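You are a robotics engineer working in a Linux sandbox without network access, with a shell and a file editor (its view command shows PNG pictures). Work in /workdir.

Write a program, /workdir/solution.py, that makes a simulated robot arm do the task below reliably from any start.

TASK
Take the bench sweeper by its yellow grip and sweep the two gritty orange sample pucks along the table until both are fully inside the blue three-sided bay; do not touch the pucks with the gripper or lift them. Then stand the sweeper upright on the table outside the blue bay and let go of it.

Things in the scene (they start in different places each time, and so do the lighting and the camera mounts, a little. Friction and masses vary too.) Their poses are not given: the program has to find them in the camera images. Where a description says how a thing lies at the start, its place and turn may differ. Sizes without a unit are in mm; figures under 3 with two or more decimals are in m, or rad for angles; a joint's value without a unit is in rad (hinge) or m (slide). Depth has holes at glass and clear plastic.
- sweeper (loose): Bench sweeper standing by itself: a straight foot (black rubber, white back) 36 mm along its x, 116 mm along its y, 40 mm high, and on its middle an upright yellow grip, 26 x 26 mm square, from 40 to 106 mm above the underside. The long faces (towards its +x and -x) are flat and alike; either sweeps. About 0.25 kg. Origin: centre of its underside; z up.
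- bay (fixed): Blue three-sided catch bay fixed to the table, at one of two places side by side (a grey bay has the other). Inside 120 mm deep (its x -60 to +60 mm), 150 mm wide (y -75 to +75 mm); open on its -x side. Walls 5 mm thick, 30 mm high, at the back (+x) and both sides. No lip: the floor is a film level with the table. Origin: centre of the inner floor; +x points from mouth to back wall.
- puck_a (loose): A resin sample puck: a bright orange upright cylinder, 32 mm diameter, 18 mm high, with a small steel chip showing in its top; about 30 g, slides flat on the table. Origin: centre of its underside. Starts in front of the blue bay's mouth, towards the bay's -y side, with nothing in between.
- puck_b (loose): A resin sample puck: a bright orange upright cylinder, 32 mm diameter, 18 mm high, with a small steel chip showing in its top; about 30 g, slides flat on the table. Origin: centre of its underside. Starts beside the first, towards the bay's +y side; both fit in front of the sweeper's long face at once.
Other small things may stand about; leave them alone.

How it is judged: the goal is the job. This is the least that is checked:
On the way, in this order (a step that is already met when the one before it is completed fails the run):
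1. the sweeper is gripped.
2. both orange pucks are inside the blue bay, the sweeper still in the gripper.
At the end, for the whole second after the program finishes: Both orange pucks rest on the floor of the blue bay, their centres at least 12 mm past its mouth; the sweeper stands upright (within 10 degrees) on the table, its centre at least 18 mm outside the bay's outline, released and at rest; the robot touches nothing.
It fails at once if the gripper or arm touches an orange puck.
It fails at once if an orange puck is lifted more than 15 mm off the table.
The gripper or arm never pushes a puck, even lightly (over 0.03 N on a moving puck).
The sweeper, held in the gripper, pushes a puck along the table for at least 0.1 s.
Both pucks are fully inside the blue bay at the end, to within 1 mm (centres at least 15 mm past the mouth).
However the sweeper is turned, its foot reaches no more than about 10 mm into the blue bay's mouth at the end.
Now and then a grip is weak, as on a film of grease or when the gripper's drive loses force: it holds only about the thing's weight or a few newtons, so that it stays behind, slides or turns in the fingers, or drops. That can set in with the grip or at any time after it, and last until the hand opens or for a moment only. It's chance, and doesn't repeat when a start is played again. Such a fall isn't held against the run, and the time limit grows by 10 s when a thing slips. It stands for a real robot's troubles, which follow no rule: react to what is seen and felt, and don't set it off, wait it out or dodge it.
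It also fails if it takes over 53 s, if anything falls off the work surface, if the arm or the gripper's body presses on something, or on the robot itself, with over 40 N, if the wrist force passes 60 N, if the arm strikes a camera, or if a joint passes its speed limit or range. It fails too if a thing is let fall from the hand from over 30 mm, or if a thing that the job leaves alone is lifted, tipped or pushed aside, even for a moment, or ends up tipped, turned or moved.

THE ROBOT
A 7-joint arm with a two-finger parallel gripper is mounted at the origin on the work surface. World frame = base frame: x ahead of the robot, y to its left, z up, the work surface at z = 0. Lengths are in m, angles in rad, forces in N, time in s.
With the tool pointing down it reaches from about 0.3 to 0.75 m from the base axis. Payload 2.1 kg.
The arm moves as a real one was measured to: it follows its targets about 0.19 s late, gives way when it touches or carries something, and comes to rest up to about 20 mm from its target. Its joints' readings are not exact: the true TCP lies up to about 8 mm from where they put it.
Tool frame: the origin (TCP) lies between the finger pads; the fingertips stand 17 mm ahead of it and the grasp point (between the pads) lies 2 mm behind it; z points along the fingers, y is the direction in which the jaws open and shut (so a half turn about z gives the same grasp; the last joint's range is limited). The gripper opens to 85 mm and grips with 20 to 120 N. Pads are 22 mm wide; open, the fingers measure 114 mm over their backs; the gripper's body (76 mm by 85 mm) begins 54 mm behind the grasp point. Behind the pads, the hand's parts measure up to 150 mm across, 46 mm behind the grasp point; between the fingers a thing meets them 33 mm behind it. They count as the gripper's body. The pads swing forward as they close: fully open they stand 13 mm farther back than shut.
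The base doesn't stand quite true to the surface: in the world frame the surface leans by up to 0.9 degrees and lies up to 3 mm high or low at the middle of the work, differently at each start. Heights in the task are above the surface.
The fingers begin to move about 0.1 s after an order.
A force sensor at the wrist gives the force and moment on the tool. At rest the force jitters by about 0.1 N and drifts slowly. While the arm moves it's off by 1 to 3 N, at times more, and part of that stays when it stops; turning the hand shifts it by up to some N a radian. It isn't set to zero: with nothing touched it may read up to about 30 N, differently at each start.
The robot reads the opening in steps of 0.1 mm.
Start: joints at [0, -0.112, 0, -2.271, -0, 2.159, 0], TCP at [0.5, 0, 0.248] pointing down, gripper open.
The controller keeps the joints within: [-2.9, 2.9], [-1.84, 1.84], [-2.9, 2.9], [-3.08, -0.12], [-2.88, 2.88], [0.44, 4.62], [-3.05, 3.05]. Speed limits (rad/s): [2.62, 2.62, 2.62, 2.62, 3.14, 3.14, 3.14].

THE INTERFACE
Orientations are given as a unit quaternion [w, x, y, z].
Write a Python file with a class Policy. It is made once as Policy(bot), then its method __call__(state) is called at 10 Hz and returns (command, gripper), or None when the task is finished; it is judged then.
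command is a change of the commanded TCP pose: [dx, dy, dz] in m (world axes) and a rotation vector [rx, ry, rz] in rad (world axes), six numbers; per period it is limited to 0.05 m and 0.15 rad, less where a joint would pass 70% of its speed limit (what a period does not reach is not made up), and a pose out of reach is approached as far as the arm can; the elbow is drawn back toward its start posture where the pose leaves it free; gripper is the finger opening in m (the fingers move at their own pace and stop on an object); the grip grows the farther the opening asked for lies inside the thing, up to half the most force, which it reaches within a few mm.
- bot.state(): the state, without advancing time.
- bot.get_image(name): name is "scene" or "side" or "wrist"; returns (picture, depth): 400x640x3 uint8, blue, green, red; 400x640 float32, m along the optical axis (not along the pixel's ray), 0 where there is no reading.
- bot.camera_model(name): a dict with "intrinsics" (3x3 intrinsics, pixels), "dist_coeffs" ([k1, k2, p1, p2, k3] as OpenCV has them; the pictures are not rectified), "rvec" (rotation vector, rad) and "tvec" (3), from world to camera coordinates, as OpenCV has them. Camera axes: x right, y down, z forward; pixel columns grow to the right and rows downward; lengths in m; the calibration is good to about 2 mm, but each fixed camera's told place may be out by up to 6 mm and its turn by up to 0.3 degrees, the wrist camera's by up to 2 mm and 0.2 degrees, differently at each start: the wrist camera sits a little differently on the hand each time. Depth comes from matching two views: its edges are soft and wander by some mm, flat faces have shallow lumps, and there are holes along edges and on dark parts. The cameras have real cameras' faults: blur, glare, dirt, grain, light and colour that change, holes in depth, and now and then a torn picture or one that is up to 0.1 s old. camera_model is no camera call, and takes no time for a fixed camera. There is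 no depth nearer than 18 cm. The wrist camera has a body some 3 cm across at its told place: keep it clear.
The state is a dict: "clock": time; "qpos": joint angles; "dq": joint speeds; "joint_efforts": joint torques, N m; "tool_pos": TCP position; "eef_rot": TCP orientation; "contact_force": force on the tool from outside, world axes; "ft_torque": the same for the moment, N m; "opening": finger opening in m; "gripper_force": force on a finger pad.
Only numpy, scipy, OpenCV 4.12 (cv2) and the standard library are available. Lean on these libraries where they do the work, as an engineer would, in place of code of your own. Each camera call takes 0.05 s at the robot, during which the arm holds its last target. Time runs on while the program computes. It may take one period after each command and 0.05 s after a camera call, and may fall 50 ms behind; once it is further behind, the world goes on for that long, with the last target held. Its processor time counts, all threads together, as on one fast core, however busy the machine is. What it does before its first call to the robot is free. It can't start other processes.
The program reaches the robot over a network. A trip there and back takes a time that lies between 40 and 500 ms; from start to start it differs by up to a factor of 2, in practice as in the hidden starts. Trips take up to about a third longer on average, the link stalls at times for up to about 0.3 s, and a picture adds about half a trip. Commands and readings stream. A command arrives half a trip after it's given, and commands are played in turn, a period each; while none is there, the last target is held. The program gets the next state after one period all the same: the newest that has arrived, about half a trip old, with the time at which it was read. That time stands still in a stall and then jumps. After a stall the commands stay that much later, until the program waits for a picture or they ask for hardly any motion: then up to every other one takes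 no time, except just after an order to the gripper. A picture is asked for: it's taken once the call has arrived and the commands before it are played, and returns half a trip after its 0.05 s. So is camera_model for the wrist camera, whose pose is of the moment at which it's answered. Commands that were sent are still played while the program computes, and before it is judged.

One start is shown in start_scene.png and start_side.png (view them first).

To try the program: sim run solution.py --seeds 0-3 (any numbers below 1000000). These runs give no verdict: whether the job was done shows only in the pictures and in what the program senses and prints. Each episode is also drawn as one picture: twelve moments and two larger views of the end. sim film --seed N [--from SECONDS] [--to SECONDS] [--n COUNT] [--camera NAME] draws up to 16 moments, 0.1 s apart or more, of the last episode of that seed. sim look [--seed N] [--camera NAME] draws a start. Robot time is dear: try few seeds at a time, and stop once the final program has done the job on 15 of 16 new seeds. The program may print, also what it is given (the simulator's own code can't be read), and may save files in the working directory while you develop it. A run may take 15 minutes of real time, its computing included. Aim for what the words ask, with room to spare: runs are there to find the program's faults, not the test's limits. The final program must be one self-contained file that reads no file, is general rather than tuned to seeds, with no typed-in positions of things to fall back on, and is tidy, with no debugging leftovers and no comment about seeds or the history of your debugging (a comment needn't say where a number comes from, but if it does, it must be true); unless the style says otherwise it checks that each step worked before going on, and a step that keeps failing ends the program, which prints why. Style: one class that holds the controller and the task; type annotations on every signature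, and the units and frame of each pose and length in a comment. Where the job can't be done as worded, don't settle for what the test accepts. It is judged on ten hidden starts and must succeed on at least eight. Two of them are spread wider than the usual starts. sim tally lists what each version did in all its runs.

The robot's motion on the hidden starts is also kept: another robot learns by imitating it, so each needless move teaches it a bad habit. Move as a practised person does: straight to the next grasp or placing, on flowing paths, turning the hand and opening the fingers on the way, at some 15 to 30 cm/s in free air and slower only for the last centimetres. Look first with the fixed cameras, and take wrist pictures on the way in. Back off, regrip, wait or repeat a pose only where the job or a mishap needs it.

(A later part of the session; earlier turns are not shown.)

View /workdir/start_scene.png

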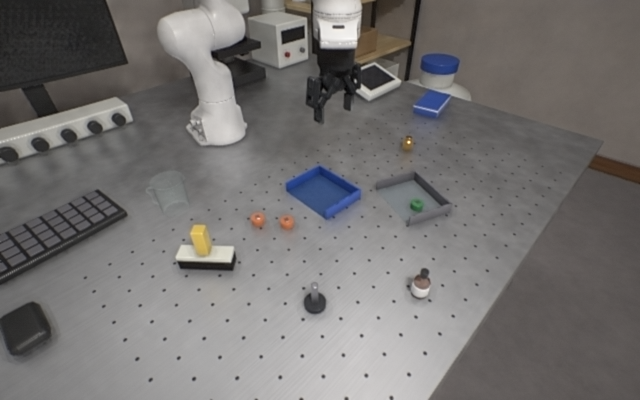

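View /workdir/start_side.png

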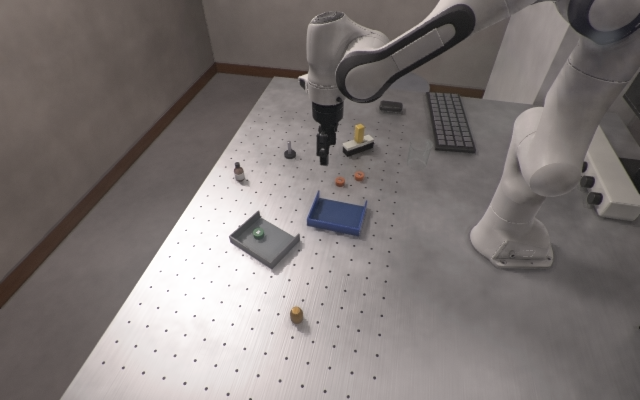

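```bash
cd /workdir; cat > dyn.py <<'E'
import numpy as np, pickle, time
from scipy.spatial.transform import Rotation as R
class Policy:
    def __init__(s,bot):
        s.bot=bot; s.log=[]; s.g=s.run()
    def run(s):
        p=np.array([.5,0,.248,0.])
        for goal,T,w in [((.5,-.25,.2,1.0),1.5,10),((.5,-.25,.15,1.0),.8,10),((.5,-.25,.17,1.0),.5,8),((.6,-.1,.17,0),1.4,8),((.6,-.1,.155,0),.5,8),((.6,.1,.155,0),2.,8),((.6,.03,.155,0),.8,8),((.6,.03,.15,0),.5,8),((.603,.03,.15,0),.1,8),((.606,.03,.15,0),.1,8),((.603,.03,.15,0),.1,8),((.6,.03,.15,0),.1,8)]:
            goal=np.array(goal);n=round(T*10);a=p.copy()
            for i in range(1,n+w+1):
                u=min(1,i/n);q=a+(goal-a)*(u*u*(3-2*u));d=q-p;p=q
                st=s.st
                s.log.append([st['clock'],*p,*st['tool_pos'],*(R.from_quat(st['eef_rot'],scalar_first=True)*R.from_rotvec([np.pi,0,0]).inv()).as_rotvec(),*st['contact_force']])
                yield [*d[:3],0,0,d[3]],.085
        np.save(f'/workdir/data/dyn_{time.time():.2f}.npy',s.log)
    def __call__(s,st):
        s.st=st; return next(s.g,None)
E
sim run dyn.py --seeds 2-3; python3 -c "
import numpy as np,glob
np.set_printoptions(precision=1,suppress=True,linewidth=200,threshold=99999)
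for k,f in enumerate(sorted(glob.glob('data/dyn*'))):
  L=np.load(f)
  print(np.c_[L[:,0]*10,L[:,1:5]*1000,(L[:,5:8]-L[:,1:4])*1000,L[:,8:10]*1000,(L[:,10]-L[:,4])*1000,L[:,11:]-L[0,11:]][::1 if k==0 else 6])
"; python3 -c "import matplotlib"
```

```bash
cd /workdir; cat > col.py <<'E'
import numpy as np,cv2,pickle,glob
rows=[]
for f in sorted(glob.glob('data/p_*')):
    d=pickle.load(open(f,'rb'));r=[]
    for n in ('scene','side','wrist'):
        im=d[n][0][0]
        sub=im[130:330:4,150:450:4].reshape(-1,3).astype('f4')+1;sub=sub[(sub.max(1)<245)&(sub.min(1)>25)]
        g=np.median(sub/sub.mean(1,keepdims=True),0)
        b=cv2.GaussianBlur(im,(3,3),0).astype('f4')/g
        h=cv2.cvtColor(b.astype('f4'),cv2.COLOR_BGR2HSV)
        H,S,V=h[...,0],h[...,1],h[...,2]
        C=S*V>12
        o=(im//2)
        o[(H>200)&(H<255)&(S>.3)&C]=(255,0,0)
        o[(H>36)&(H<70)&(S>.3)&C]=(0,255,255)
        o[((H<30)|(H>355))&(S>.3)&C]=(0,0,255)
        r.append(o)
    rows.append(np.hstack(r))
cv2.imwrite('m.png',np.vstack(rows[:5]));cv2.imwrite('m2.png',np.vstack(rows[5:10]))
E
python3 col.py
```

View /workdir/m.png

View /workdir/m2.png

```text
seed 2: ran (19.77 s)
  peaks (forces smoothed over 0.04 s; joint_speed as a share of its limit): {'wrist_N': 1.05, 'joint_speed': 0.47}
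seed 3: ran (19.77 s)
  peaks (forces smoothed over 0.04 s; joint_speed as a share of its limit): {'wrist_N': 1.05, 'joint_speed': 0.47}
seed 2 drawn, picture: /workdir/pics/film_13_2.png
seed 3 drawn, picture: /workdir/pics/film_13_3.png
2 run
[[   0.   500.    -3.2  247.4   12.7   -0.2    3.2   -2.    -0.     5.8  -12.7    0.     0.     0. ]
 [   0.8  500.   -12.1  245.7   48.6   -0.2   12.2   -0.3   -0.     5.8  -48.6    0.2   -0.1   -0.2]
 [   1.8  500.   -26.   243.   104.    -0.2   26.     2.4    0.     5.8 -104.    -0.1   -0.1    0.1]
 [   2.8  500.   -43.9  239.6  175.4   -0.2   42.9    5.7    0.3    5.9 -166.2   -0.2    0.6   -0.2]
 [   3.8  500.   -64.8  235.6  259.3   -0.4   58.4    9.2    1.4    7.  -218.7   -0.2    0.9   -0.2]
 [   4.8  500.   -88.   231.1  352.    -1.    69.7   12.     3.6   10.  -261.1    0.3    1.4   -0. ]
 [   5.8  500.  -112.5  226.4  450.1   -1.9   76.4   14.     6.7   12.9 -293.6    0.7    1.1    0.3]
 [   6.8  500.  -137.5  221.6  549.9   -2.5   79.6   15.     9.6   12.5 -315.2    0.7    0.9    0.6]
 [   7.8  500.  -162.   216.9  648.    -3.8   80.1   14.8   11.6   10.8 -325.2    0.1    0.1    0.6]
 [   8.8  500.  -185.2  212.4  740.7   -5.9   78.7   13.4   12.5    9.2 -323.2    1.1    0.4    0.6]
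 [   9.8  500.  -206.1  208.4  824.6   -8.    74.9   12.    12.2    8.7 -309.2   -0.4    1.1    0.9]
 [  10.8  500.  -224.   205.   896.    -9.4   68.3   10.8   10.7    9.2 -283.2    0.4    0.3   -0.2]
 [  11.8  500.  -237.9  202.3  951.4  -10.3   58.7    9.4    8.2   11.1 -245.3   -0.6    0.3   -0.5]
 [  12.8  500.  -246.8  200.6  987.3  -10.8   46.2    7.2    6.2   13.9 -196.2    0.1   -0.    -0. ]
 [  13.8  500.  -250.   200.  1000.   -10.9   31.3    4.1    6.6   15.7 -136.3    0.1    0.7   -0.9]
 [  14.8  500.  -250.   200.  1000.   -10.6   16.9    0.8    7.7   17.3  -79.2    0.4    0.8   -0.8]
 [  15.8  500.  -250.   200.  1000.   -10.1    6.8   -1.9    8.6   19.3  -41.4   -0.2    1.4   -0.1]
 [  16.8  500.  -250.   200.  1000.    -9.4    1.5   -3.7    8.6   21.4  -22.6   -0.2    1.    -0.4]
 [  17.8  500.  -250.   200.  1000.    -8.4    0.3   -4.4    8.6   22.3  -15.6   -0.     1.7   -0.5]
 [  18.8  500.  -250.   200.  1000.    -7.3    1.5   -4.3    8.5   21.5  -12.3   -0.     1.7    0.1]
 [  19.8  500.  -250.   200.  1000.    -6.4    2.6   -4.1    8.4   20.5   -9.9   -0.1    2.1    0.1]
 [  20.8  500.  -250.   200.  1000.    -6.     3.1   -4.     8.7   19.8   -9.    -0.     1.7   -0.1]
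 [  21.8  500.  -250.   200.  1000.    -6.     3.1   -4.1    9.2   19.2   -9.3    0.1    1.8   -0. ]
 [  22.8  500.  -250.   200.  1000.    -6.1    2.9   -4.1    9.7   18.7   -9.7   -0.     1.6    0.1]
 [  23.8  500.  -250.   200.  1000.    -6.1    2.8   -4.1   10.1   18.2  -10.    -0.2    1.7   -0.1]
 [  24.8  500.  -250.   197.9 1000.    -6.1    2.8   -2.    10.4   17.6  -10.1   -0.2    1.6    0.1]
 [  25.8  500.  -250.   192.2 1000.    -6.     3.     3.6   10.9   17.2   -9.9   -0.2    1.7   -0.1]
 [  26.8  500.  -250.   184.2 1000.    -5.9    3.1   11.6   11.3   16.8   -9.8   -0.3    1.9   -0. ]
 [  27.8  500.  -250.   175.  1000.    -5.8    3.2   20.3   11.6   16.4   -9.8   -0.1    1.8    0.1]
 [  28.8  500.  -250.   165.8 1000.    -4.9    2.7   27.1   10.5   15.8   -9.7   -0.5    2.1    0.3]
 [  29.8  500.  -250.   157.8 1000.    -3.5    1.8   29.7    8.9   15.9   -9.7   -0.1    1.6    0.5]
 [  30.8  500.  -250.   152.1 1000.    -2.4    1.1   26.9    7.7   17.    -9.3    0.2    1.7    0.4]
 [  31.8  500.  -250.   150.  1000.    -2.1    0.7   18.8    7.8   19.    -9.2    0.2    1.5    0.2]
 [  32.8  500.  -250.   150.  1000.    -2.     0.5    9.1    8.5   21.2   -8.9    0.2    1.7   -0.6]
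 [  33.8  500.  -250.   150.  1000.    -2.1    0.4    1.5   10.    23.4   -8.8   -0.1    1.6   -0.3]
 [  34.8  500.  -250.   150.  1000.    -2.     0.3   -2.7   11.4   24.5   -8.6    0.     1.9   -0.3]
 [  35.8  500.  -250.   150.  1000.    -2.     0.3   -3.7   12.1   24.4   -8.7   -0.2    1.5   -0.3]
 [  36.8  500.  -250.   150.  1000.    -1.8    0.3   -3.8   12.2   23.6   -8.8   -0.1    1.4    0.5]
 [  37.8  500.  -250.   150.  1000.    -1.8    0.3   -3.8   12.4   22.9   -8.9   -0.2    1.7    0.1]
 [  38.8  500.  -250.   150.  1000.    -1.7    0.4   -3.8   12.9   22.4   -9.    -0.1    1.7    0.3]
 [  39.8  500.  -250.   150.  1000.    -1.7    0.5   -3.8   13.2   21.8   -9.    -0.     1.7    0.3]
 [  40.8  500.  -250.   150.  1000.    -1.6    0.6   -3.9   13.6   21.3   -8.9    0.1    1.5    0.2]
 [  41.8  500.  -250.   150.  1000.    -1.6    0.6   -3.9   13.9   20.8   -9.    -0.     1.6    0.4]
 [  42.8  500.  -250.   152.1 1000.    -1.5    0.8   -6.    14.2   20.3   -9.     0.2    1.7    0.4]
 [  43.8  500.  -250.   157.  1000.    -1.5    0.8  -11.    14.6   19.9   -9.1    0.     1.7    0.2]
 [  44.8  500.  -250.   163.  1000.    -1.5    0.9  -16.9   14.9   19.5   -9.1   -0.     1.6    0.4]
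 [  45.8  500.  -250.   167.9 1000.    -1.4    1.   -21.8   15.1   19.    -9.1    0.1    1.8    0.3]
 [  46.8  500.  -250.   170.  1000.    -1.1    0.9  -22.9   13.9   17.5   -9.2   -0.1    1.5   -0. ]
 [  47.8  500.  -250.   170.  1000.     0.1    0.5  -19.6    9.4   13.2   -9.1    0.2    1.8   -0.3]
 [  48.8  500.  -250.   170.  1000.     1.4   -0.1  -15.4    3.4    7.9   -9.2    0.4    1.4    0.1]
 [  49.8  500.  -250.   170.  1000.     2.7   -0.5  -11.1   -2.6    2.5   -9.2   -0.2    1.6   -0.6]
 [  50.8  500.  -250.   170.  1000.     3.4   -0.8   -8.9   -5.6   -0.4   -9.3    0.     1.7   -0.1]
 [  51.8  500.  -250.   170.  1000.     3.5   -0.8   -8.5   -5.9   -1.1   -9.3   -0.1    1.7   -0.4]
 [  52.8  500.  -250.   170.  1000.     3.5   -0.7   -8.5   -5.7   -1.4   -9.3   -0.2    1.6    0.1]
 [  53.8  500.  -250.   170.  1000.     3.5   -0.7   -8.6   -5.4   -1.7   -9.3   -0.1    1.6   -0.2]
 [  54.8  500.  -250.   170.  1000.     3.5   -0.6   -8.6   -5.2   -1.9   -9.3   -0.1    2.1   -0. ]
 [  55.8  501.5 -247.8  170.   985.4    2.1   -2.7   -8.6   -5.1   -2.2    5.3   -0.3    1.9    0.2]
 [  56.8  505.5 -241.7  170.   944.6   -2.    -8.8   -8.6   -4.9   -2.4   46.    -0.1    1.5    0. ]
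 [  57.8  511.8 -232.3  170.   881.9   -8.1  -18.    -8.6   -4.7   -2.6  109.1   -0.2    1.8    0.3]
 [  58.8  519.8 -220.3  170.   801.7  -15.6  -28.9   -8.6   -4.4   -3.   185.3   -0.     0.9    0. ]
 [  59.8  529.2 -206.3  170.   708.5  -23.   -38.9   -8.6   -3.5   -4.2  247.    -0.3    1.1   -0.1]
 [  60.8  539.4 -191.   170.   606.4  -29.1  -46.4   -8.4   -2.5   -6.2  292.7   -1.     0.6   -0.1]
 [  61.8  550.  -175.   170.   500.   -33.1  -50.5   -7.3   -2.9   -9.   324.5   -0.4    1.4   -0.1]
 [  62.8  560.6 -159.   170.   393.6  -35.3  -51.    -5.4   -3.   -11.8  342.9   -0.3    0.7   -0.1]
 [  63.8  570.8 -143.7  170.   291.5  -35.9  -49.2   -3.7   -2.5  -14.1  347.6   -0.2    1.3   -0.5]
 [  64.8  580.2 -129.7  170.   198.3  -34.9  -45.9   -2.5   -1.4  -15.7  338.2    0.5    1.6    0.7]
 [  65.8  588.2 -117.7  170.   118.1  -33.5  -42.6   -2.2   -0.   -16.6  323.1    0.8    0.6   -0.8]
 [  66.8  594.5 -108.3  170.    55.4  -28.9  -35.2   -2.4    1.6  -16.8  276.6    0.1    0.9   -0.9]
 [  67.8  598.5 -102.2  170.    14.6  -23.6  -27.3   -2.7    2.9  -16.6  224.7    0.7    0.6   -0.4]
 [  68.8  600.  -100.   170.     0.   -16.8  -17.3   -3.2    4.   -16.1  158.8    0.8    0.2    0.7]
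 [  69.8  600.  -100.   170.     0.    -9.9   -7.5   -3.6    4.8  -15.7   95.1    0.7    0.2    0.4]
 [  70.8  600.  -100.   170.     0.    -4.9   -1.1   -4.     5.4  -15.3   52.2    0.1    0.8    0.2]
 [  71.8  600.  -100.   170.     0.    -2.1    1.6   -4.4    5.6  -15.1   30.4    0.1    0.5    0.3]
 [  72.8  600.  -100.   170.     0.    -1.2    1.5   -4.8    5.7  -14.7   22.2   -0.3   -0.3    0.1]
 [  73.8  600.  -100.   170.     0.    -0.9    1.6   -4.8    5.7  -14.5   19.4    0.    -0.1   -0. ]
 [  74.8  600.  -100.   170.     0.    -0.9    1.5   -4.7    5.7  -14.5   18.3   -0.2    0.1   -0. ]
 [  75.8  600.  -100.   170.     0.    -0.8    1.5   -4.6    5.7  -14.6   17.9   -0.     0.2    0. ]
 [  76.8  600.  -100.   170.     0.    -0.8    1.5   -4.6    5.7  -14.6   17.7   -0.2   -0.1    0.1]
 [  77.8  600.  -100.   168.4    0.    -0.8    1.5   -3.1    5.7  -14.5   17.6   -0.3   -0.1    0. ]
 [  78.8  600.  -100.   164.7    0.    -0.8    1.5    0.6    5.7  -14.6   17.6   -0.3   -0.2   -0.1]
 [  79.8  600.  -100.   160.3    0.    -0.8    1.5    5.     5.8  -14.5   17.6   -0.1    0.     0. ]
 [  80.8  600.  -100.   156.6    0.    -1.     1.6    8.2    5.9  -13.6   17.6   -0.3    0.2    0.5]
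 [  81.8  600.  -100.   155.     0.    -1.5    1.7    7.8    6.5  -10.4   17.5   -0.    -0.5    0.4]
 [  82.8  600.  -100.   155.     0.    -2.5    1.8    4.4    7.4   -4.8   17.4   -0.1   -0.     0.2]
 [  83.8  600.  -100.   155.     0.    -3.6    1.9    0.5    8.5    1.4   17.4    0.    -0.2    0.2]
 [  84.8  600.  -100.   155.     0.    -4.5    2.1   -2.5    9.4    6.4   17.4    0.4   -0.3   -0.2]
 [  85.8  600.  -100.   155.     0.    -4.9    2.1   -3.9    9.7    8.6   17.4    0.    -0.1   -0.5]
 [  86.8  600.  -100.   155.     0.    -4.9    2.2   -3.9    9.7    8.7   17.4    0.2   -0.1   -0. ]
 [  87.8  600.  -100.   155.     0.    -4.8    2.2   -3.9    9.7    8.5   17.3    0.    -0.1   -0.2]
 [  88.8  600.  -100.   155.     0.    -4.8    2.2   -3.8    9.7    8.5   17.4    0.    -0.3   -0.1]
 [  89.8  600.  -100.   155.     0.    -4.8    2.1   -3.9    9.7    8.5   17.3    0.1   -0.2   -0. ]
 [  90.8  600.   -98.5  155.     0.    -4.8    0.7   -3.8    9.7    8.4   17.3    0.1    0.    -0.1]
 [  91.8  600.   -94.4  155.     0.    -4.8   -3.4   -3.8    9.7    8.4   17.4    0.1   -0.2   -0.1]
 [  92.8  600.   -87.9  155.     0.    -4.8  -10.    -3.9    9.7    8.5   17.     0.2   -0.3   -0.1]
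 [  93.8  600.   -79.2  155.     0.    -4.8  -18.6   -3.9    9.7    8.5   15.9   -0.2   -0.5    0.1]
 [  94.8  600.   -68.8  155.     0.    -4.5  -27.5   -3.8   10.3    8.4   14.3   -0.3   -0.5   -0.1]
 [  95.8  600.   -56.8  155.     0.    -3.8  -34.8   -3.9   11.2    8.3   12.9    0.3   -0.8   -0.3]
 [  96.8  600.   -43.7  155.     0.    -2.6  -39.7   -3.9   12.5    8.3   12.     0.5   -0.8   -0.2]
 [  97.8  600.   -29.6  155.     0.    -1.1  -42.6   -3.8   13.9    8.3   11.6   -0.3   -0.7   -0.2]
 [  98.8  600.   -14.9  155.     0.     0.3  -44.6   -3.8   14.6    8.4   11.7    0.1   -0.2   -0.4]
 [  99.8  600.     0.   155.     0.     1.5  -46.    -3.8   14.7    8.8   11.7   -0.2   -0.2    0.3]
 [ 100.8  600.    15.   155.     0.     2.4  -46.7   -3.8   14.6    9.    11.7    0.1   -0.3    0.2]
 [ 101.8  600.    29.6  155.     0.     3.   -46.6   -3.7   14.5    9.4   11.9   -0.4   -0.8   -0.2]
 [ 102.8  600.    43.7  155.     0.     3.2  -45.6   -3.7   14.3    9.6   12.     0.2   -0.3   -0. ]
 [ 103.8  600.    56.8  155.     0.     3.1  -43.6   -3.6   14.1    9.9   12.1   -0.2    0.3    0.2]
 [ 104.8  600.    68.8  155.     0.     2.6  -40.7   -3.6   13.7   10.1   12.2   -0.2   -0.1   -0.2]
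 [ 105.8  600.    79.2  155.     0.     1.8  -36.9   -3.5   13.4   10.4   12.4    0.5   -0.2   -0.1]
 [ 106.8  600.    87.8  155.     0.     0.8  -32.3   -3.5   13.1   10.5   12.6    0.1    0.3   -0.5]
 [ 107.8  600.    94.4  155.     0.    -0.5  -26.9   -3.4   12.7   10.7   12.8   -0.     0.1    0.1]
 [ 108.8  600.    98.5  155.     0.    -1.7  -20.7   -3.4   12.2   10.8   13.    -0.4   -0.2    0.1]
 [ 109.8  600.   100.   155.     0.    -2.9  -13.5   -3.4   11.9   11.    13.3    0.2    0.4   -0. ]
 [ 110.8  600.   100.   155.     0.    -3.9   -6.9   -3.4   11.6   11.    13.5   -0.     0.1    0.3]
 [ 111.8  600.   100.   155.     0.    -4.6   -2.6   -3.4   11.6   11.2   13.9    0.1    0.1    0. ]
 [ 112.8  600.   100.   155.     0.    -4.9   -0.7   -3.4   11.6   11.2   14.2   -0.2    0.4    0.3]
 [ 113.8  600.   100.   155.     0.    -4.9   -0.4   -3.3   11.6   11.1   14.5    0.1   -0.4    0. ]
 [ 114.8  600.   100.   155.     0.    -4.9   -0.4   -3.4   11.6   11.1   14.4    0.1   -0.2    0.1]
 [ 115.8  600.   100.   155.     0.    -4.9   -0.4   -3.4   11.5   11.2   14.5    0.3   -0.3   -0.2]
 [ 116.8  600.   100.   155.     0.    -4.9   -0.5   -3.4   11.5   11.2   14.4   -0.    -0.4   -0.1]
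 [ 117.8  600.   100.   155.     0.    -4.9   -0.7   -3.4   11.2   11.2   14.1    0.2   -0.2    0.2]
 [ 118.8  600.    97.   155.     0.    -4.8    2.    -3.4   10.6   11.1   13.8    0.1   -0.3    0.1]
 [ 119.8  600.    89.1  155.     0.    -4.8    9.9   -3.4   10.    11.    13.8    0.1   -0.2    0.2]
 [ 120.8  600.    77.9  155.     0.    -4.8   20.7   -3.5    9.2   11.    13.4    0.1    0.1    0.2]
 [ 121.8  600.    65.   155.     0.    -4.4   31.5   -3.5    8.1   10.8   10.4    0.3    0.6    0.1]
 [ 122.8  600.    52.1  155.     0.    -3.6   38.9   -3.6    5.5   10.5    2.    -0.     0.2    0.3]
 [ 123.8  600.    40.9  155.     0.    -2.4   41.2   -3.7    1.5   10.2   -6.5   -0.2    0.6    0.1]
 [ 124.8  600.    33.   155.     0.    -0.9   37.3   -3.8   -1.6    9.8   -9.     0.3   -0.4   -0.1]
 [ 125.8  600.    30.   155.     0.     0.6   26.5   -3.8   -4.1    9.6   -9.9    0.1   -0.5   -0.4]
 [ 126.8  600.    30.   155.     0.     1.7   13.2   -3.8   -6.1    9.5  -10.9   -0.1   -0.5    0.5]
 [ 127.8  600.    30.   155.     0.     2.3    3.3   -3.8   -7.5    9.6  -11.6    0.4   -0.4    0.1]
 [ 128.8  600.    30.   155.     0.     2.5   -1.7   -3.8   -8.1    9.6  -12.4    0.1   -0.5    0.1]
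 [ 129.8  600.    30.   155.     0.     2.5   -2.2   -3.9   -8.2    9.6  -12.1   -0.     0.    -0.3]
 [ 130.8  600.    30.   155.     0.     2.6   -2.2   -3.8   -8.2    9.6  -12.2    0.1   -0.    -0.3]
 [ 131.8  600.    30.   155.     0.     2.6   -2.2   -3.9   -8.2    9.6  -12.2   -0.1    0.    -0.2]
 [ 132.8  600.    30.   155.     0.     2.6   -2.2   -3.8   -8.2    9.6  -12.2    0.1   -0.2   -0.1]
 [ 133.8  600.    30.   155.     0.     2.6   -2.2   -3.9   -8.2    9.6  -12.2   -0.1   -0.3    0. ]
 [ 134.8  600.    30.   154.5    0.     2.6   -2.1   -3.3   -8.2    9.6  -12.2   -0.1   -0.3    0.1]
 [ 135.8  600.    30.   153.2    0.     2.6   -2.2   -2.1   -8.2    9.6  -12.2   -0.1   -0.3   -0. ]
 [ 136.8  600.    30.   151.8    0.     2.6   -2.2   -0.6   -8.2    9.6  -12.2   -0.2   -0.1    0. ]
 [ 137.8  600.    30.   150.5    0.     2.5   -2.2    0.6   -8.2    9.7  -12.2    0.2   -0.    -0.1]
 [ 138.8  600.    30.   150.     0.     2.2   -2.2    0.8   -8.2   10.3  -12.2    0.1    0.1   -0. ]
 [ 139.8  600.    30.   150.     0.     1.5   -2.2    0.2   -8.3   11.8  -12.2    0.1    0.    -0.2]
 [ 140.8  600.    30.   150.     0.     0.8   -2.3   -0.5   -8.4   13.5  -12.2    0.    -0.    -0.1]
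 [ 141.8  600.    30.   150.     0.     0.2   -2.3   -1.    -8.4   14.7  -12.2    0.1   -0.    -0.1]
 [ 142.8  600.    30.   150.     0.     0.1   -2.3   -1.2   -8.4   15.   -12.2    0.2   -0.    -0.1]
 [ 143.8  600.    30.   150.     0.     0.1   -2.3   -1.2   -8.4   15.1  -12.2    0.1   -0.     0.1]
 [ 144.8  600.    30.   150.     0.     0.1   -2.3   -1.1   -8.4   15.   -12.2   -0.     0.1   -0. ]
 [ 145.8  600.    30.   150.     0.     0.1   -2.2   -1.1   -8.4   14.9  -12.1    0.1    0.    -0.2]
 [ 146.8  600.    30.   150.     0.     0.1   -2.2   -1.1   -8.4   15.   -12.1    0.2   -0.    -0.1]
 [ 147.8  603.    30.   150.     0.    -2.9   -2.3   -1.2   -8.5   15.1  -12.1    0.1   -0.    -0.2]
 [ 148.8  603.    30.   150.     0.    -2.9   -2.3   -1.2   -8.5   15.   -12.2    0.1    0.1   -0.1]
 [ 149.8  603.    30.   150.     0.    -2.9   -2.3   -1.2   -8.5   15.   -12.1    0.1   -0.     0.1]
 [ 150.8  603.    30.   150.     0.    -2.9   -2.3   -1.2   -8.5   15.   -12.2   -0.    -0.    -0. ]
 [ 151.8  603.    30.   150.     0.    -2.9   -2.3   -1.2   -8.4   15.1  -12.2    0.2    0.1   -0.1]
 [ 152.8  603.    30.   150.     0.    -2.9   -2.3   -1.2   -8.5   15.1  -12.2   -0.1    0.1    0.1]
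 [ 153.8  603.    30.   150.     0.    -3.    -2.3   -1.3   -8.4   15.2  -12.1    0.1    0.2   -0.2]
 [ 154.8  603.    30.   150.     0.    -2.9   -2.3   -1.3   -8.5   15.2  -12.1    0.1   -0.     0.1]
 [ 155.8  603.    30.   150.     0.    -2.9   -2.3   -1.2   -8.5   15.1  -12.2    0.2    0.     0. ]
 [ 156.8  606.    30.   150.     0.    -5.9   -2.3   -1.2   -8.5   15.1  -12.2    0.2    0.1    0. ]
 [ 157.8  606.    30.   150.     0.    -6.    -2.3   -1.3   -8.4   15.2  -12.2    0.2    0.1    0. ]
 [ 158.8  606.    30.   150.     0.    -5.9   -2.3   -1.3   -8.4   15.2  -12.2    0.3    0.1   -0.1]
 [ 159.8  606.    30.   150.     0.    -6.    -2.3   -1.5   -8.5   15.6  -12.2    0.2    0.1   -0. ]
 [ 160.8  606.    30.   150.     0.    -6.1   -2.3   -1.8   -8.5   16.   -12.2   -0.1    0.1    0.2]
 [ 161.8  606.    30.   150.     0.    -6.2   -2.3   -1.9   -8.5   16.4  -12.2    0.1   -0.1    0.1]
 [ 162.8  606.    30.   150.     0.    -6.2   -2.3   -2.    -8.5   16.4  -12.2    0.2    0.1   -0.1]
 [ 163.8  606.    30.   150.     0.    -6.2   -2.3   -2.    -8.5   16.4  -12.2   -0.1    0.1    0.2]
 [ 164.8  606.    30.   150.     0.    -6.2   -2.3   -2.    -8.5   16.4  -12.1    0.     0.1    0.2]
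 [ 165.8  603.    30.   150.     0.    -3.2   -2.3   -1.9   -8.5   16.3  -12.1    0.1    0.     0.2]
 [ 166.8  603.    30.   150.     0.    -3.1   -2.3   -1.9   -8.6   16.3  -12.2   -0.    -0.1   -0.1]
 [ 167.8  603.    30.   150.     0.    -3.2   -2.3   -2.    -8.5   16.4  -12.1    0.1   -0.2    0.1]
 [ 167.9  603.    30.   150.     0.    -3.2   -2.3   -2.    -8.5   16.4  -12.2    0.3   -0.     0.1]
 [ 169.8  603.    30.   150.     0.    -3.2   -2.3   -2.    -8.5   16.4  -12.2    0.     0.1    0. ]
 [ 170.8  603.    30.   150.     0.    -3.2   -2.3   -2.    -8.5   16.4  -12.1    0.     0.2    0.2]
 [ 171.8  603.    30.   150.     0.    -3.2   -2.3   -1.9   -8.5   16.3  -12.2   -0.1   -0.     0.1]
 [ 172.8  603.    30.   150.     0.    -3.2   -2.3   -2.    -8.5   16.4  -12.3   -0.    -0.2    0.1]
 [ 173.8  603.    30.   150.     0.    -3.2   -2.3   -2.    -8.5   16.3  -12.3    0.     0.    -0. ]
 [ 174.8  600.    30.   150.     0.    -0.2   -2.3   -2.    -8.5   16.4  -12.2    0.1    0.2    0. ]
 [ 175.8  600.    30.   150.     0.    -0.2   -2.3   -2.    -8.5   16.4  -12.2   -0.    -0.1    0.2]
 [ 176.8  600.    30.   150.     0.    -0.2   -2.3   -2.    -8.5   16.4  -12.2   -0.     0.    -0.1]
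 [ 177.8  600.    30.   150.     0.    -0.1   -2.3   -1.9   -8.6   16.3  -12.1    0.    -0.1    0.2]
 [ 178.8  600.    30.   150.     0.    -0.2   -2.3   -2.    -8.5   16.4  -12.2    0.1   -0.     0. ]
 [ 179.8  600.    30.   150.     0.    -0.2   -2.3   -2.    -8.5   16.4  -12.2    0.     0.     0.1]
 [ 180.8  600.    30.   150.     0.    -0.2   -2.3   -2.    -8.5   16.4  -12.2    0.3    0.1    0.1]
 [ 181.8  600.    30.   150.     0.    -0.1   -2.3   -2.    -8.5   16.3  -12.2    0.     0.     0. ]
 [ 182.8  600.    30.   150.     0.    -0.2   -2.3   -2.    -8.5   16.4  -12.1    0.     0.1    0.1]]
[[   0.   500.    -3.2  247.4   12.7   -0.2    3.2   -2.     0.     5.8  -12.8    0.     0.     0. ]
 [   5.8  500.  -112.5  226.4  450.1   -1.8   79.7   14.6    6.2   12.8 -305.6   -0.8    1.1    0.8]
 [  11.8  500.  -237.9  202.3  951.4  -10.2   62.5   10.1    8.6   10.6 -260.5   -0.8    0.2   -0.2]
 [  17.8  500.  -250.   200.  1000.    -8.6    0.3   -4.3    8.5   22.2  -16.4   -1.5   -0.2   -0.1]
 [  23.8  500.  -250.   200.  1000.    -6.1    2.9   -4.1   10.    18.2   -9.9   -1.4    0.3   -0.4]
 [  29.8  500.  -250.   157.8 1000.    -3.7    2.    30.8    9.1   15.8   -9.7   -1.4    0.1    0.1]
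 [  35.8  500.  -250.   150.  1000.    -2.     0.3   -3.7   12.1   24.5   -8.6   -1.5    0.2   -0.4]
 [  41.8  500.  -250.   150.  1000.    -1.6    0.7   -3.9   13.8   20.9   -9.    -1.5    0.4   -0.1]
 [  47.8  500.  -250.   170.  1000.    -0.2    0.6  -20.4   10.4   14.1   -9.1   -1.8    0.3   -0.8]
 [  53.8  500.  -250.   170.  1000.     3.5   -0.7   -8.6   -5.5   -1.6   -9.3   -1.5    0.2   -0.6]
 [  59.8  529.2 -206.3  170.   708.5  -23.4  -39.8   -8.7   -3.6   -3.9  254.2   -1.4    0.    -0.3]
 [  65.8  588.2 -117.7  170.   118.1  -34.3  -44.    -2.2   -0.2  -16.5  331.7   -0.7    0.6    0.2]
 [  71.8  600.  -100.   170.     0.    -2.5    1.4   -4.4    5.6  -15.1   32.8   -0.1    0.3   -0.4]
 [  77.8  600.  -100.   168.4    0.    -0.8    1.5   -3.1    5.8  -14.6   17.7   -0.1   -0.3   -0.4]
 [  83.8  600.  -100.   155.     0.    -3.3    1.9    1.4    8.3   -0.    17.5   -0.1   -0.2   -0.1]
 [  89.8  600.  -100.   155.     0.    -4.8    2.2   -3.8    9.7    8.5   17.3   -0.3    0.1   -0. ]
 [  95.8  600.   -56.8  155.     0.    -4.   -36.3   -3.8   10.9    8.3   13.2   -0.1   -0.8    0.1]
 [ 101.7  600.    29.6  155.     0.     2.8  -51.6   -3.7   14.5    9.3   11.8    0.     0.1   -0.4]
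 [ 107.8  600.    94.4  155.     0.    -0.2  -29.7   -3.4   12.8   10.7   12.8   -0.4    0.3   -0.9]
 [ 113.8  600.   100.   155.     0.    -4.9   -0.4   -3.3   11.5   11.1   14.5   -0.1    0.1   -0.4]
 [ 119.8  600.    89.1  155.     0.    -4.8    9.8   -3.4   10.1   11.    13.8   -0.1   -0.1   -0.5]
 [ 125.8  600.    30.   155.     0.     0.2   30.    -3.8   -3.6    9.6   -9.8    0.2    0.2   -0.3]
 [ 131.8  600.    30.   155.     0.     2.5   -2.1   -3.9   -8.1    9.7  -12.2    0.2    0.2   -0.3]
 [ 137.8  600.    30.   150.5    0.     2.5   -2.2    0.6   -8.2    9.6  -12.2   -0.1   -0.1   -0.5]
 [ 143.8  600.    30.   150.     0.     0.1   -2.3   -1.1   -8.4   15.   -12.1   -0.1    0.2   -0.3]
 [ 149.8  603.    30.   150.     0.    -2.9   -2.3   -1.2   -8.5   15.   -12.2   -0.1    0.    -0.2]
 [ 155.8  603.    30.   150.     0.    -2.9   -2.3   -1.2   -8.5   15.1  -12.1    0.    -0.    -0.4]
 [ 161.8  606.    30.   150.     0.    -6.1   -2.3   -1.9   -8.5   16.2  -12.1    0.2   -0.2   -0.4]
 [ 167.8  603.    30.   150.     0.    -3.1   -2.3   -1.9   -8.5   16.3  -12.2    0.1   -0.1   -0.3]
 [ 173.8  603.    30.   150.     0.    -3.2   -2.3   -1.9   -8.5   16.3  -12.2    0.1   -0.1   -0.2]
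 [ 179.8  600.    30.   150.     0.    -0.2   -2.3   -2.    -8.5   16.4  -12.2    0.     0.1   -0.1]]
Traceback (most recent call last):
  File "<string>", line 1, in <module>
    import matplotlib
ModuleNotFoundError: No module named 'matplotlib'
```

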